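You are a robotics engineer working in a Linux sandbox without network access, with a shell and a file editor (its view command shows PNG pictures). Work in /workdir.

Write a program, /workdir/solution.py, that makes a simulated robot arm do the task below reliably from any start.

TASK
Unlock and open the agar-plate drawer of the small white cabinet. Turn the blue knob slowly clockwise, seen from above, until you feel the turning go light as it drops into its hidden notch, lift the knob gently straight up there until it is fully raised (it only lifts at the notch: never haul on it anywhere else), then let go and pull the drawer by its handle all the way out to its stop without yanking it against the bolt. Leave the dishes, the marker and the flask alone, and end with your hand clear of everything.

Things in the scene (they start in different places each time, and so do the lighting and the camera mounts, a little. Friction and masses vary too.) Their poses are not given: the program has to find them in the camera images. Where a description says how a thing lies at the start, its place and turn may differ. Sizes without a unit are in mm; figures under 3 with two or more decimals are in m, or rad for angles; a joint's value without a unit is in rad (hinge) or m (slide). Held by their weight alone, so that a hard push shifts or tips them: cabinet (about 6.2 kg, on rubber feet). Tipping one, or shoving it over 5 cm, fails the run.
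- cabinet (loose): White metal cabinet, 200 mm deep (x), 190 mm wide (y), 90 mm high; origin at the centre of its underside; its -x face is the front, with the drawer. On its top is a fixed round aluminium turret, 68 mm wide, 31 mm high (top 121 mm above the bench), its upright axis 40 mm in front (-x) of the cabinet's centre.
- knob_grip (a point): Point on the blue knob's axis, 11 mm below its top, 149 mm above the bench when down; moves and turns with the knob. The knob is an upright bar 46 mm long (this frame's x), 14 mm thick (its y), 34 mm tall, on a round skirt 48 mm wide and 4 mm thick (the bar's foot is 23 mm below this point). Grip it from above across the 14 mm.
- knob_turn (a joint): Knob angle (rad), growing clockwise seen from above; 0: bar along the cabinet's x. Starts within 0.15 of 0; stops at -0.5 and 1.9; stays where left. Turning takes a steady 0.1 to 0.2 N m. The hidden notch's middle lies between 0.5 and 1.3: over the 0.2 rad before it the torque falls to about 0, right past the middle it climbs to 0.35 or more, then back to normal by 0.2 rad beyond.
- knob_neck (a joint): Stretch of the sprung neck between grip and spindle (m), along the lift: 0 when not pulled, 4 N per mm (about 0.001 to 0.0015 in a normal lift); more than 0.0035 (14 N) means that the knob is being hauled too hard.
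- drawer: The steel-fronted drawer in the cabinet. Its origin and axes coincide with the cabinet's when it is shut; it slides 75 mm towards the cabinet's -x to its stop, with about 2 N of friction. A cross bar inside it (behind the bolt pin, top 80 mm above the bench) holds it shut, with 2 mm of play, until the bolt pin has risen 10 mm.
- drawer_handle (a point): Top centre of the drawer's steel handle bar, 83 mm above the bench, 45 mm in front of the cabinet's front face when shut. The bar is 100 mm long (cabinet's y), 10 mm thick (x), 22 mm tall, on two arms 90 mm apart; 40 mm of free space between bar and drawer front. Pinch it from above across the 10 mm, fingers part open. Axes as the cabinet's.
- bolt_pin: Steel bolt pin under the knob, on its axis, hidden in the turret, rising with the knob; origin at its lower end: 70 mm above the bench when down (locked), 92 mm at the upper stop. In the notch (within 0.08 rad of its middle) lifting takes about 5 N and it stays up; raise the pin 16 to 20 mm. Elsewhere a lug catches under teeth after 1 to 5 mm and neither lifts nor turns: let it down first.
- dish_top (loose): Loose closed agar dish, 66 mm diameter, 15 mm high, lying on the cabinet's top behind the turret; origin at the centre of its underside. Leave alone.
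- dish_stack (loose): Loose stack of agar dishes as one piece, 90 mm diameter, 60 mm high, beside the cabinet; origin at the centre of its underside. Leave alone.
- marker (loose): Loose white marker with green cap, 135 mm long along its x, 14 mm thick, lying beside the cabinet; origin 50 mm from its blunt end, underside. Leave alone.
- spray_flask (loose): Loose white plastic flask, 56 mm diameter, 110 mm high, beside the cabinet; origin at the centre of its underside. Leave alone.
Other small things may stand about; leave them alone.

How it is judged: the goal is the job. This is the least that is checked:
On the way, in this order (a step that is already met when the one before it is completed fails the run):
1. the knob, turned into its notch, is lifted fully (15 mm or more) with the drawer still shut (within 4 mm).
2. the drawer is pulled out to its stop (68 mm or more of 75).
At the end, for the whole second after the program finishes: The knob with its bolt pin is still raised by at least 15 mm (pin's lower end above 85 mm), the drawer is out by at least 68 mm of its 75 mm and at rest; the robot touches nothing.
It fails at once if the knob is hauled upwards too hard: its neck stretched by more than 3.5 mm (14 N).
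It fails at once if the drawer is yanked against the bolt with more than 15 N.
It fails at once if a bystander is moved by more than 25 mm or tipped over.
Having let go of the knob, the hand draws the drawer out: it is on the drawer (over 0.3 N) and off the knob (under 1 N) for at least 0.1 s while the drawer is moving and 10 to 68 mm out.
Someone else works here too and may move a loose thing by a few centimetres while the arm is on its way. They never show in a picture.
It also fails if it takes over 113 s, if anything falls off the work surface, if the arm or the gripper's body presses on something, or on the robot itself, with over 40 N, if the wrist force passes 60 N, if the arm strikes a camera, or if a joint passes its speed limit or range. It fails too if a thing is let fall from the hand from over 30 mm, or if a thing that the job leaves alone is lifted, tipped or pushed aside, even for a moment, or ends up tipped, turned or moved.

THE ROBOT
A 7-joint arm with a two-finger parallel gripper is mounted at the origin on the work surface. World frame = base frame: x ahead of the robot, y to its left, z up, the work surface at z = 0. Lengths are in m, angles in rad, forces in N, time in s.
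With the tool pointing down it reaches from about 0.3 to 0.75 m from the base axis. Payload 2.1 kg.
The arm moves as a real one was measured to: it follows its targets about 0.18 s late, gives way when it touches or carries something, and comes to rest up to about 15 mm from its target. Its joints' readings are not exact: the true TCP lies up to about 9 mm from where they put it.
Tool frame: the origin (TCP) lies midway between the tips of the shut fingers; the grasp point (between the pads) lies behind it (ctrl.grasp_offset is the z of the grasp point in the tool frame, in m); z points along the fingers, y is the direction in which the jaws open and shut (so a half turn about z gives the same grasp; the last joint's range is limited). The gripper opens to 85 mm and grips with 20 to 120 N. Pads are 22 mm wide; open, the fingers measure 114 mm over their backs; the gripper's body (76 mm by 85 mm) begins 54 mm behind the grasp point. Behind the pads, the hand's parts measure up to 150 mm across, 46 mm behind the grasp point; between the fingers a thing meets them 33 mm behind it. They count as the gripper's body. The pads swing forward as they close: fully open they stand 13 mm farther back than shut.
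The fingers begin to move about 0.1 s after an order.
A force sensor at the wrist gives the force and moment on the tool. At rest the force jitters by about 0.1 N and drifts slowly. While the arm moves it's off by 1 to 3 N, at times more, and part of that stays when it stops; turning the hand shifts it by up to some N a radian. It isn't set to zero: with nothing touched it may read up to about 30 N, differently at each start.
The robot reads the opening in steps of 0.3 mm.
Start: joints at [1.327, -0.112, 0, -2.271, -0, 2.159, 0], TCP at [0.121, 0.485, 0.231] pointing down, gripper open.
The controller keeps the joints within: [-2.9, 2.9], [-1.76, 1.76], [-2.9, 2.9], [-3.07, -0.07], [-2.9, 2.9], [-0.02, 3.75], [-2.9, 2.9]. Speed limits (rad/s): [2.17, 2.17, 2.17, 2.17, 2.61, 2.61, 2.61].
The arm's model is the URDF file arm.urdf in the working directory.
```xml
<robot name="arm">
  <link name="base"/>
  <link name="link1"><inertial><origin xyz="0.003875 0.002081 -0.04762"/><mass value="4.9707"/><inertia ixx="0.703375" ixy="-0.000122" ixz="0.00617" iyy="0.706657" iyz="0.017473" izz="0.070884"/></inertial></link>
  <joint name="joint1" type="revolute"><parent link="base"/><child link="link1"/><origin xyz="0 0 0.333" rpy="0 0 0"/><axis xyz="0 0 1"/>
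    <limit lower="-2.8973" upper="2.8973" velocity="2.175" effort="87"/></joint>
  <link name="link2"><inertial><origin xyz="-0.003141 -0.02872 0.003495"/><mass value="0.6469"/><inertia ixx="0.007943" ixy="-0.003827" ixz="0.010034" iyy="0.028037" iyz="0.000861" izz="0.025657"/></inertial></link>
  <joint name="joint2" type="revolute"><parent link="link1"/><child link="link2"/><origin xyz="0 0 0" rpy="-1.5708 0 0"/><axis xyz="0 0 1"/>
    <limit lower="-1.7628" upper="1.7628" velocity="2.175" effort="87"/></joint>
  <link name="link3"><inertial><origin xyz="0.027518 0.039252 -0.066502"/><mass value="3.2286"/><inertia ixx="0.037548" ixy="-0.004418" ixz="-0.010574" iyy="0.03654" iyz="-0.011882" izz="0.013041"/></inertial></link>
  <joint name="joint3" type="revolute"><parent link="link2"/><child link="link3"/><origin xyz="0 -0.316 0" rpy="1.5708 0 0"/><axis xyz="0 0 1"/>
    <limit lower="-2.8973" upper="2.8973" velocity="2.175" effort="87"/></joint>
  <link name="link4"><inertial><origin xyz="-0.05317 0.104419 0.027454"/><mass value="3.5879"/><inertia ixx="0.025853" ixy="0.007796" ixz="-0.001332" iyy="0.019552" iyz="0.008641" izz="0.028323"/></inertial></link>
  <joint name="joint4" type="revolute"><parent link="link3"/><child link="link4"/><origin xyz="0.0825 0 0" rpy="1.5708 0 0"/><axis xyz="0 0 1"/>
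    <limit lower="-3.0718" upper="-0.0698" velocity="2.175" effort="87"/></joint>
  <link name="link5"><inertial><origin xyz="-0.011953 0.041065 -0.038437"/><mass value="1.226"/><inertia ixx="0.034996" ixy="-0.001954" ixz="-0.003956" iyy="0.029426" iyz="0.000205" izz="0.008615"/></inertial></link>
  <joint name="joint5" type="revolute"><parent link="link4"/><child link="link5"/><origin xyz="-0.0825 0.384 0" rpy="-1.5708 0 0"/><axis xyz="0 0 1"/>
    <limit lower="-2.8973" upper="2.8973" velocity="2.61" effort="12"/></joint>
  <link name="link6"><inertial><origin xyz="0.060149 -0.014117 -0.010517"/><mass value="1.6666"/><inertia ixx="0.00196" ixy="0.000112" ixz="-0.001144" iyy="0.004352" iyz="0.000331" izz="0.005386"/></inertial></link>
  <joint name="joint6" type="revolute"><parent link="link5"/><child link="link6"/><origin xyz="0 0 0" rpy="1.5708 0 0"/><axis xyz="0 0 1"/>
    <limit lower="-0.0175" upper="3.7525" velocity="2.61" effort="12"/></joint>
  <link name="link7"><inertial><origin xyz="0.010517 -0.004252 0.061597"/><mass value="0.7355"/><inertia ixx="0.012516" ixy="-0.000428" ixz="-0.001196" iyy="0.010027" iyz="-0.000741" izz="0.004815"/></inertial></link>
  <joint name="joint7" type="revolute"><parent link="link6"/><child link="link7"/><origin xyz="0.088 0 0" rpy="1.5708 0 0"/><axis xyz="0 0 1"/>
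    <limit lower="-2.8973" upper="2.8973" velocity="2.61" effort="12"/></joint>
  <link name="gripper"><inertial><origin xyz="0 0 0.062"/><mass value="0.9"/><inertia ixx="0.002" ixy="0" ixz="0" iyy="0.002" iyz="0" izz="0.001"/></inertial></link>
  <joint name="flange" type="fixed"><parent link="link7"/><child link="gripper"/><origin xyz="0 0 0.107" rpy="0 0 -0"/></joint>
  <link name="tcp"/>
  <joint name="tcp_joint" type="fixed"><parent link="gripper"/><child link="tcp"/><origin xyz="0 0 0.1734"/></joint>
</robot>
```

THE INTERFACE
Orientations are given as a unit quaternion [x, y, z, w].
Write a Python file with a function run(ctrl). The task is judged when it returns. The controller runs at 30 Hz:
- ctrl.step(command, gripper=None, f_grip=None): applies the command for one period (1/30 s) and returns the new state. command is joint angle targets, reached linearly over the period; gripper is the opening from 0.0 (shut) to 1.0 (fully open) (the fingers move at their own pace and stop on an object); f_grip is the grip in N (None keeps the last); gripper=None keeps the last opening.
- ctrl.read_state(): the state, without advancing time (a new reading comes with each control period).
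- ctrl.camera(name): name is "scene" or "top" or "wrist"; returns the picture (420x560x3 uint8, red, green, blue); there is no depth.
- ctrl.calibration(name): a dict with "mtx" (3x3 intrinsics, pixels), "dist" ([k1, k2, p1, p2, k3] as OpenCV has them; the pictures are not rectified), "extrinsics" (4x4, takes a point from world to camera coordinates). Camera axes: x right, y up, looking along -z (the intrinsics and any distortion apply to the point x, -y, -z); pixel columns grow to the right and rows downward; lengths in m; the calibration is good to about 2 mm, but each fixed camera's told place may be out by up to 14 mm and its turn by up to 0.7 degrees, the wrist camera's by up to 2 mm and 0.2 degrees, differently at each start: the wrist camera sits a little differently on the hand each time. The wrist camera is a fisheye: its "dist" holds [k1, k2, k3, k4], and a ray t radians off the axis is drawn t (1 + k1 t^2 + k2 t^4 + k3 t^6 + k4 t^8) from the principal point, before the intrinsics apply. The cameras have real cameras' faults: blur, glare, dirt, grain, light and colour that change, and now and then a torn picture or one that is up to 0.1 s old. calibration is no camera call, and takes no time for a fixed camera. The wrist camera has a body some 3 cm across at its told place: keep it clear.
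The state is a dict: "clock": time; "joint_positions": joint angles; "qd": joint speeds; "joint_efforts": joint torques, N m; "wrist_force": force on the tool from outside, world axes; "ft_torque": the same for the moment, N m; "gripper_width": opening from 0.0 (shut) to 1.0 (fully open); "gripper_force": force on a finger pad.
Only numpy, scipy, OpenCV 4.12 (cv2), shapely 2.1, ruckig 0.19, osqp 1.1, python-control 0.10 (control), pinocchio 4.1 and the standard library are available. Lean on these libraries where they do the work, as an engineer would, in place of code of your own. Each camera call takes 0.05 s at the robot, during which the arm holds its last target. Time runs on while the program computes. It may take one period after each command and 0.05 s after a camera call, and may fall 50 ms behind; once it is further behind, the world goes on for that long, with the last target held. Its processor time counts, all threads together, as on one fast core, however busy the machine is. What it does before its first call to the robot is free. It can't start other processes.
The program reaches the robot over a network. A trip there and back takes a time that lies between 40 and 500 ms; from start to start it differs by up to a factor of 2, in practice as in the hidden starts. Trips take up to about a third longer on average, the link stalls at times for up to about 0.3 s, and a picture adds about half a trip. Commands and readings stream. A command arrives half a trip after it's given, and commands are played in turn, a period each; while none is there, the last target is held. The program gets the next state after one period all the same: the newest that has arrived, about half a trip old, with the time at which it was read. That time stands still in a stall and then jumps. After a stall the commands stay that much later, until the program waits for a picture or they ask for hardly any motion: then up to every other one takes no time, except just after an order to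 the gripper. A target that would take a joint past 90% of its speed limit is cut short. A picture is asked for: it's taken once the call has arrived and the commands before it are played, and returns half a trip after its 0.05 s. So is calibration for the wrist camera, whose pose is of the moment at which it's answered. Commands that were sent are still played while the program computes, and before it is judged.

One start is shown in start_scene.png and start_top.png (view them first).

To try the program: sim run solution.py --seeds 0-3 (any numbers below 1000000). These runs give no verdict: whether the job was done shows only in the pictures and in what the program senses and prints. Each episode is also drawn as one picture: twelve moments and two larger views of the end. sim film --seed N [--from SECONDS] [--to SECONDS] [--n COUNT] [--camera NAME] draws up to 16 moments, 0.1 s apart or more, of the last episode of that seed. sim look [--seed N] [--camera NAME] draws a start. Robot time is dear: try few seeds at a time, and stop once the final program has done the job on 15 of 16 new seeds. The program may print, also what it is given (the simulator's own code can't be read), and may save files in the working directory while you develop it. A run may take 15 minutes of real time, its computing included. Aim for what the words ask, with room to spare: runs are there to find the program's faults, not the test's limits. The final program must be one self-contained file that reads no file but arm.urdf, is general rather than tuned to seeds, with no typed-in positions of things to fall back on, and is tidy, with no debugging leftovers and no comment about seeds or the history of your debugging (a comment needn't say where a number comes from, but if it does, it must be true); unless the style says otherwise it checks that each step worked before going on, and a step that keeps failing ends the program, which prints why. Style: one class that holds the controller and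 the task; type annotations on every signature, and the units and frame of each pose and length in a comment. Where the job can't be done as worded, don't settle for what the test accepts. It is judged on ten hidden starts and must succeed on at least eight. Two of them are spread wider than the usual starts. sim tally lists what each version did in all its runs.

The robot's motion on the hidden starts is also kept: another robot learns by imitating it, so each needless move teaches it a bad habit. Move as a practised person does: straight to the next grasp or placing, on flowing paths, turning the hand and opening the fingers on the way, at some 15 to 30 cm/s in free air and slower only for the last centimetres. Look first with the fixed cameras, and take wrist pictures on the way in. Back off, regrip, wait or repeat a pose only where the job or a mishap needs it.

View /workdir/start_scene.png

View /workdir/start_top.png

```bash
cd /workdir; ls -la; sim --help; sim run --help; sim look --help; sim film --help; nproc; python -V
```

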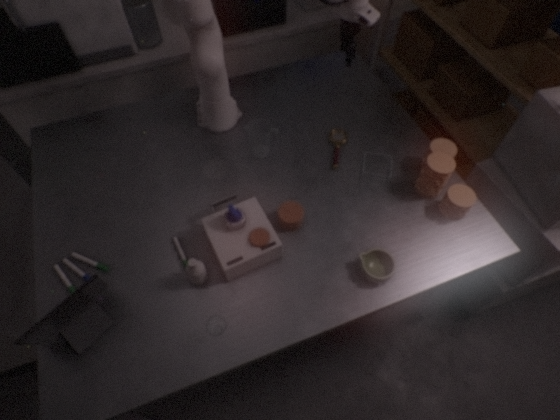

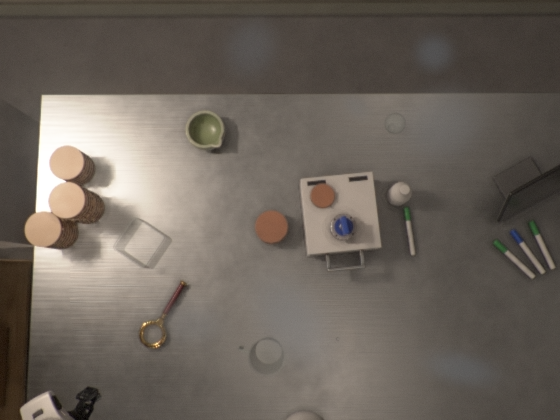

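```text
total 584
drwxr-xr-x  3 agent agent   4096 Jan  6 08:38 .
drwxr-xr-x 23 root  root    4096 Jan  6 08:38 ..
-rw-r--r--  1 agent agent   3563 Jan  1  1970 arm.urdf
drwxr-xr-x  2 agent agent   4096 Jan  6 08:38 pics
-rw-r--r--  1 agent agent 311137 Jan  1  1970 start_scene.png
-rw-r--r--  1 agent agent 266406 Jan  1  1970 start_top.png
usage: sim [-h] {run,look,film,tally} ...

positional arguments:
  {run,look,film,tally}

options:
  -h, --help            show this help message and exit
usage: sim run [-h] [--seeds SEEDS] [--film] program

positional arguments:
  program

options:
  -h, --help     show this help message and exit
  --seeds SEEDS
  --film
usage: sim look [-h] [--seed SEED] [--camera CAMERA]

options:
  -h, --help       show this help message and exit
  --seed SEED
  --camera CAMERA
usage: sim film [-h] [--seed SEED] [--from START] [--to STOP] [--n N]
                [--camera CAMERA]

options:
  -h, --help       show this help message and exit
  --seed SEED
  --from START
  --to STOP
  --n N
  --camera CAMERA
4
Python 3.13.15
```

```bash
cd /workdir; ls pics; for s in 1 2 3; do sim look --seed $s; done; sim look --seed 1 --camera wrist; ls pics; sim tally; python -c "import matplotlib; print('mpl')"; python -c "import PIL"
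```

```text
picture: /workdir/pics/look_1.png
picture: /workdir/pics/look_2.png
picture: /workdir/pics/look_3.png
picture: /workdir/pics/look_4.png
look_1.png
look_2.png
look_3.png
look_4.png
no runs yet
mpl
```

View /workdir/pics/look_1.png

View /workdir/pics/look_2.png

View /workdir/pics/look_4.png

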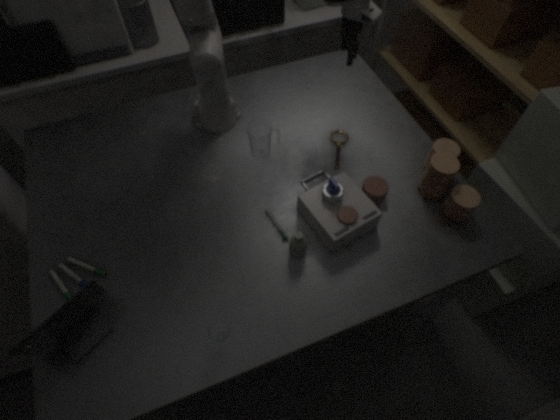

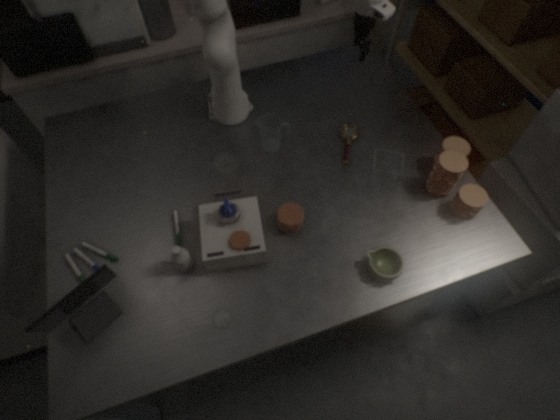

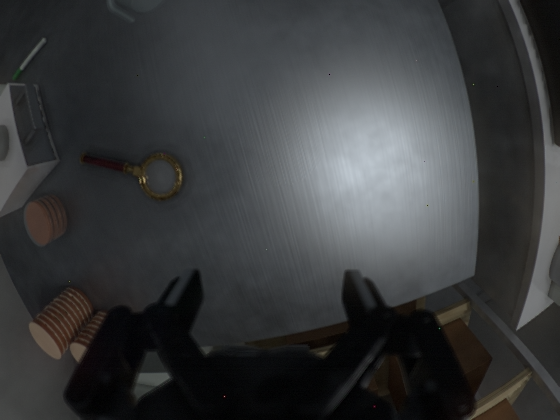

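```bash
cd /workdir; mkdir -p dev/data; for s in $(seq 10 25); do p=$(sim look --seed $s --camera top | awk '{print $2}'); cp $p dev/data/look_top_$s.png; done
python - <<E
import cv2,numpy as np
ims=[cv2.imread(f'dev/data/look_top_{s}.png') for s in range(10,26)]
cv2.imwrite('dev/m.png',np.vstack([np.hstack(ims[i*4:i*4+4]) for i in range(4)]))
E
cat > dev/probe.py <<E
import numpy as np, time
def run(ctrl):
    np.set_printoptions(precision=4,suppress=True)
    print(ctrl.read_state(), ctrl.grasp_offset, [a for a in dir(ctrl) if not a.startswith('_')])
    for n in ('top','scene','wrist'):
        print(n, ctrl.calibration(n), ctrl.read_state()['clock'])
        ctrl.camera(n); print(ctrl.read_state()['clock'])
    q=ctrl.read_state()['joint_positions']
    for i in range(10): print(ctrl.step(q)['clock'])
E
sim run dev/probe.py --seeds 0
```

View /workdir/dev/m.png

```text
seed 0: ran (2.78 s)
  peaks (forces smoothed over 0.04 s; joint_speed as a share of its limit): {'wrist_N': 0.13, 'joint_speed': 0.0}
  printed:
    {'clock': 0.0, 'joint_positions': array([ 1.327 , -0.1126, -0.    , -2.27  , -0.    ,  2.1591,  0.    ]), 'qd': array([-0.0035, -0.0018, -0.0028, -0.0002,  0.0018,  0.0053,  0.0005]), 'joint_efforts': array([ -0.012 , -25.9256,  -0.0956,  22.2219,   0.5781,   2.398 ,
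             0.1713]), 'wrist_force': array([ 3.0022,  5.6107, -9.3877]), 'ft_torque': array([ 0.1444, -0.187 , -0.0669]), 'gripper_force': 0.0, 'gripper_width': 0.9999999999999999} -0.0187 ['MotionError', 'calibration', 'camera', 'grasp_offset', 'read_state', 'step']
    top {'mtx': array([[532.4667,   0.    , 284.9833],
           [  0.    , 532.4667, 223.5   ],
           [  0.    ,   0.    ,   1.    ]]), 'dist': array([-0.0007,  0.    ,  0.    ,  0.    ,  0.    ]), 'extrinsics': array([[-0.013 , -0.9999,  0.0007,  0.0274],
           [ 0.9911, -0.0128,  0.1327, -0.5904],
           [-0.1327,  0.0024,  0.9912, -1.3746],
           [ 0.    ,  0.    ,  0.    ,  1.    ]])} 0.0
    0.2083
    scene {'mtx': array([[376.075,   0.   , 280.375],
           [  0.   , 375.9  , 209.85 ],
           [  0.   ,   0.   ,   1.   ]]), 'dist': array([-0.028 ,  0.0185,  0.    ,  0.    ,  0.    ]), 'extrinsics': array([[ 0.3396,  0.9405,  0.0073, -0.2264],
           [-0.7971,  0.2837,  0.5331,  0.3755],
           [ 0.4993, -0.1868,  0.846 , -1.5609],
           [ 0.    ,  0.    ,  0.    ,  1.    ]])} 0.2083
    0.5333
    wrist {'mtx': array([[262.4125,   0.    , 282.23  ],
           [  0.    , 262.465 , 219.7445],
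           [  0.    ,   0.    ,   1.    ]]), 'dist': array([-0.0225,  0.001 , -0.0017, -0.    ]), 'extrinsics': array([[-0.9704,  0.2413, -0.0007, -0.0047],
           [-0.2282, -0.9185, -0.323 ,  0.5173],
           [-0.0786, -0.3132,  0.9464, -0.2216],
           [ 0.    ,  0.    ,  0.    ,  1.    ]])} 0.6833
    0.975
    1.0083
    1.0333
    1.0583
    1.1
    1.1417
    1.1583
    1.2083
    1.2333
    1.275
    1.3083
seed 0 drawn, picture: /workdir/pics/film_1_0.png
1 run
```

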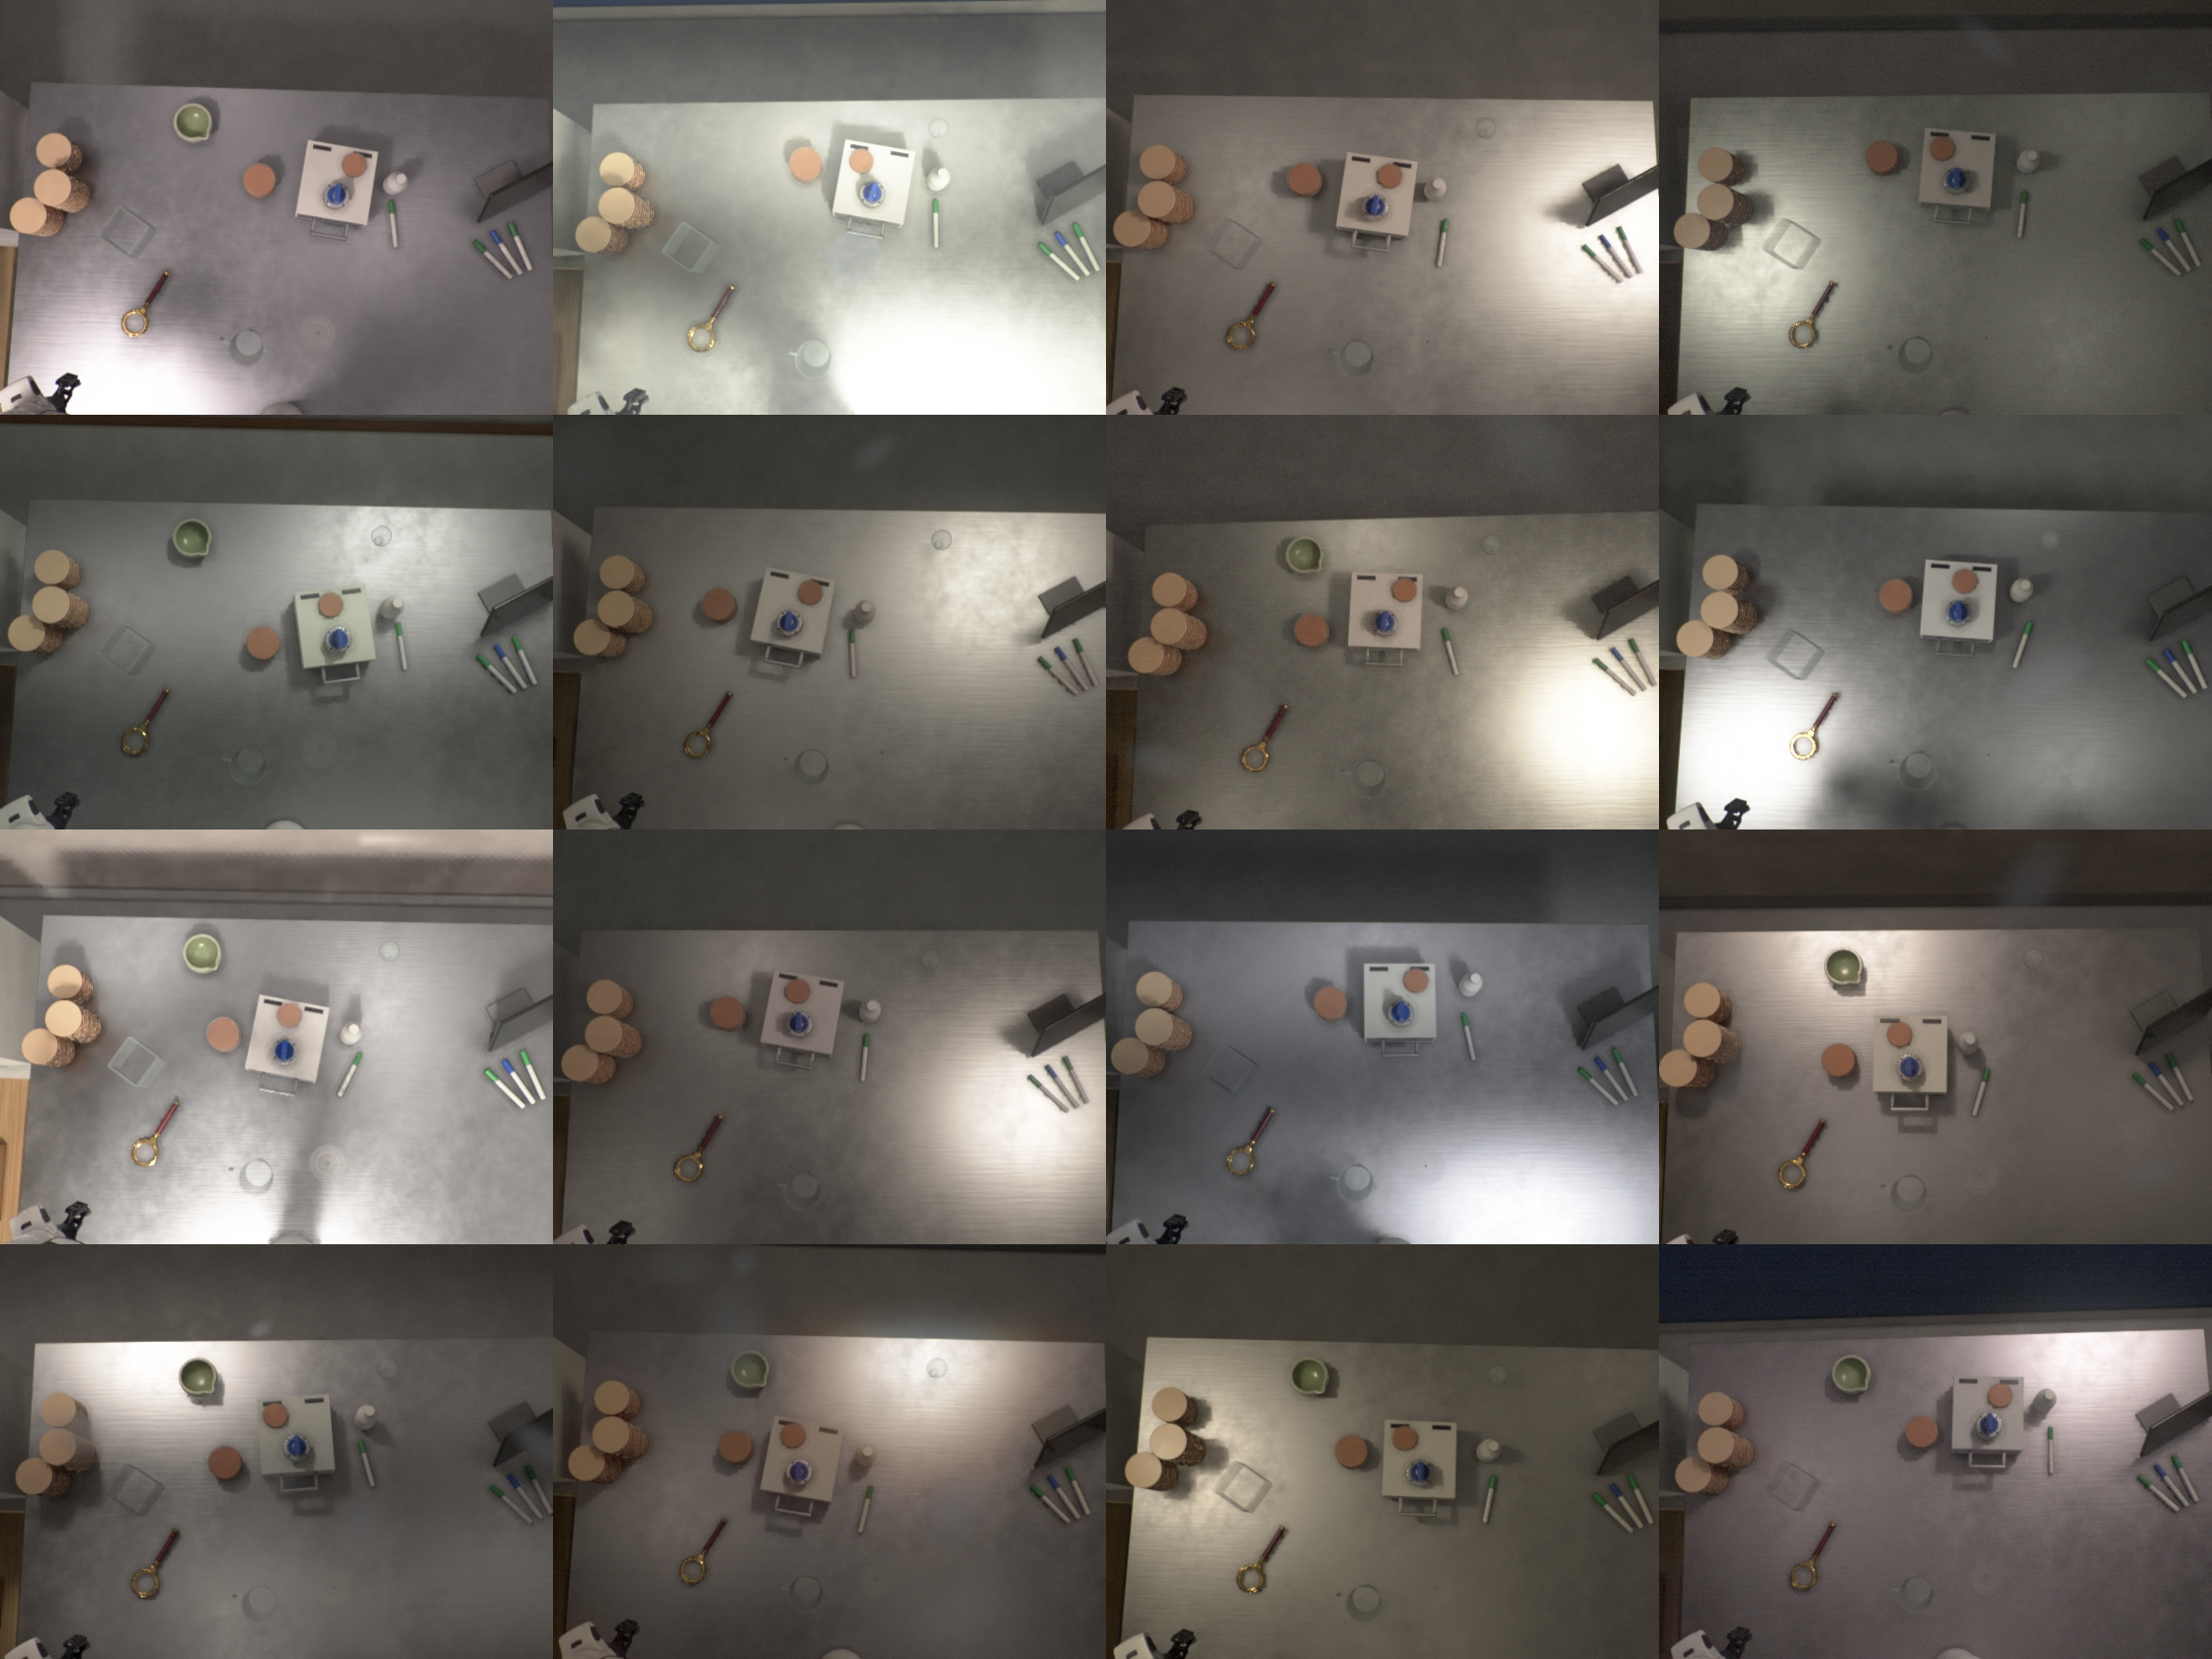

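```bash
cd /workdir; cat > dev/probe2.py <<'E'
import numpy as np, cv2, pickle, time, pinocchio as pin
from scipy.spatial.transform import Rotation as Rot
M=pin.buildModelFromUrdf('arm.urdf'); D=M.createData(); F=M.getFrameId('tcp')
def fk(q):
    pin.framesForwardKinematics(M,D,np.asarray(q)); return D.oMf[F].homogeneous.copy()
def Rd(y):
    c,s=np.cos(y),np.sin(y); return np.array([[c,s,0],[s,-c,0],[0,0,-1.]])
def ik(p,yaw,q):
    q=q.copy()
    for _ in range(6):
        T=fk(q); e=np.r_[p-T[:3,3],pin.log3(Rd(yaw)@T[:3,:3].T)]
        J=pin.computeFrameJacobian(M,D,q,F,pin.LOCAL_WORLD_ALIGNED); J[:,2]=0
        q+=J.T@np.linalg.solve(J@J.T+1e-6*np.eye(6),e)
    return q
def run(ctrl):
    L=dict(log=[],pics=[])
    def pic(n):
        im=ctrl.camera(n); s=ctrl.read_state(); c=ctrl.calibration(n); L['pics'].append((n,im,c,s,ctrl.read_state())); return im,c
    im,c=pic('top'); pic('scene'); pic('wrist')
    f=cv2.GaussianBlur(im.astype(np.float32),(0,0),3); b=(f[...,2]-np.maximum(f[...,0],f[...,1]))/(f.sum(2)+30); b[:110]=0;b[:,450:]=0
    v,u=np.unravel_index(b.argmax(),b.shape)
    x=cv2.undistortPoints(np.array([[[u,v]]],float),c['mtx'],c['dist']).ravel()
    W=np.linalg.inv(c['extrinsics']); d=W[:3,:3]@[x[0],-x[1],-1]; k=W[:3,3]+d*(0.145-W[2,3])/d[2]; print(k)
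    S=dict(q=ctrl.read_state()['joint_positions'].copy())
    T=fk(S['q']); S['p']=T[:3,3]; S['y']=np.arctan2(T[1,0],T[0,0]); print(T)
    def go(p,y,dur,g=None,hold=15):
        n=int(dur*30)
        for i in range(1,n+1+hold):
            t=min(i/n,1); s=t**3*(10-15*t+6*t*t)
            S['q']=ik(S['p']+(p-S['p'])*s,S['y']+(y-S['y'])*s,S['q'])
            L['log'].append((S['q'].copy(),ctrl.step(S['q'],gripper=g)))
        S['p']=p;S['y']=y
    go(np.r_[k[:2],0.25],0,3,0.55); pic('wrist')
    go(np.r_[k[:2],0.21],0,0.7); pic('wrist')
    go(np.r_[k[:2],0.185],0,0.7); pic('wrist')
    go(np.r_[k[:2],0.185],-1.3,4); pic('wrist')
    go(np.r_[k[:2],0.205],-1.3,3); pic('wrist')
    go(np.r_[k[0]-0.105,k[1],0.19],-1.57,1.2,0.4); pic('wrist')
    go(np.r_[k[0]-0.115,k[1],0.13],-1.57,1); pic('wrist')
    go(np.r_[k[0]-0.19,k[1],0.19],-1.57,1.5,0.0); pic('wrist')
    pickle.dump(L,open(f'dev/data/p2_{int(k[0]*1000)}_{int(k[1]*1000)}.pkl','wb'))
E
sim run dev/probe2.py --seeds 0,11; ls dev/data/*.pkl
```

```text
seed 0: ran (25.03 s)
  peaks (forces smoothed over 0.04 s; joint_speed as a share of its limit): {'wrist_N': 0.87, 'joint_speed': 0.4}
  printed:
    [0.62326976 0.06868721 0.145     ]
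    [[ 2.41447248e-01  9.70413874e-01  3.73086412e-04  1.20804708e-01]
     [ 9.70412536e-01 -2.41447535e-01  1.61203604e-03  4.85593074e-01]
     [ 1.65442293e-03 -2.71739336e-05 -9.99998631e-01  2.32138604e-01]
     [ 0.00000000e+00  0.00000000e+00  0.00000000e+00  1.00000000e+00]]
seed 11: ran (26.11 s)
  peaks (forces smoothed over 0.04 s; joint_speed as a share of its limit): {'wrist_N': 0.97, 'joint_speed': 0.49}
  printed:
    [ 0.63539533 -0.05787196  0.145     ]
    [[ 2.41392096e-01  9.70427589e-01  3.88197327e-04  1.20799847e-01]
     [ 9.70426217e-01 -2.41392407e-01  1.63173429e-03  4.85600717e-01]
     [ 1.67718786e-03 -1.71708950e-05 -9.99998593e-01  2.32158456e-01]
     [ 0.00000000e+00  0.00000000e+00  0.00000000e+00  1.00000000e+00]]
seed 0 drawn, picture: /workdir/pics/film_3_0.png
seed 11 drawn, picture: /workdir/pics/film_3_11.png
2 run
dev/data/p2_623_68.pkl
dev/data/p2_635_-57.pkl
```

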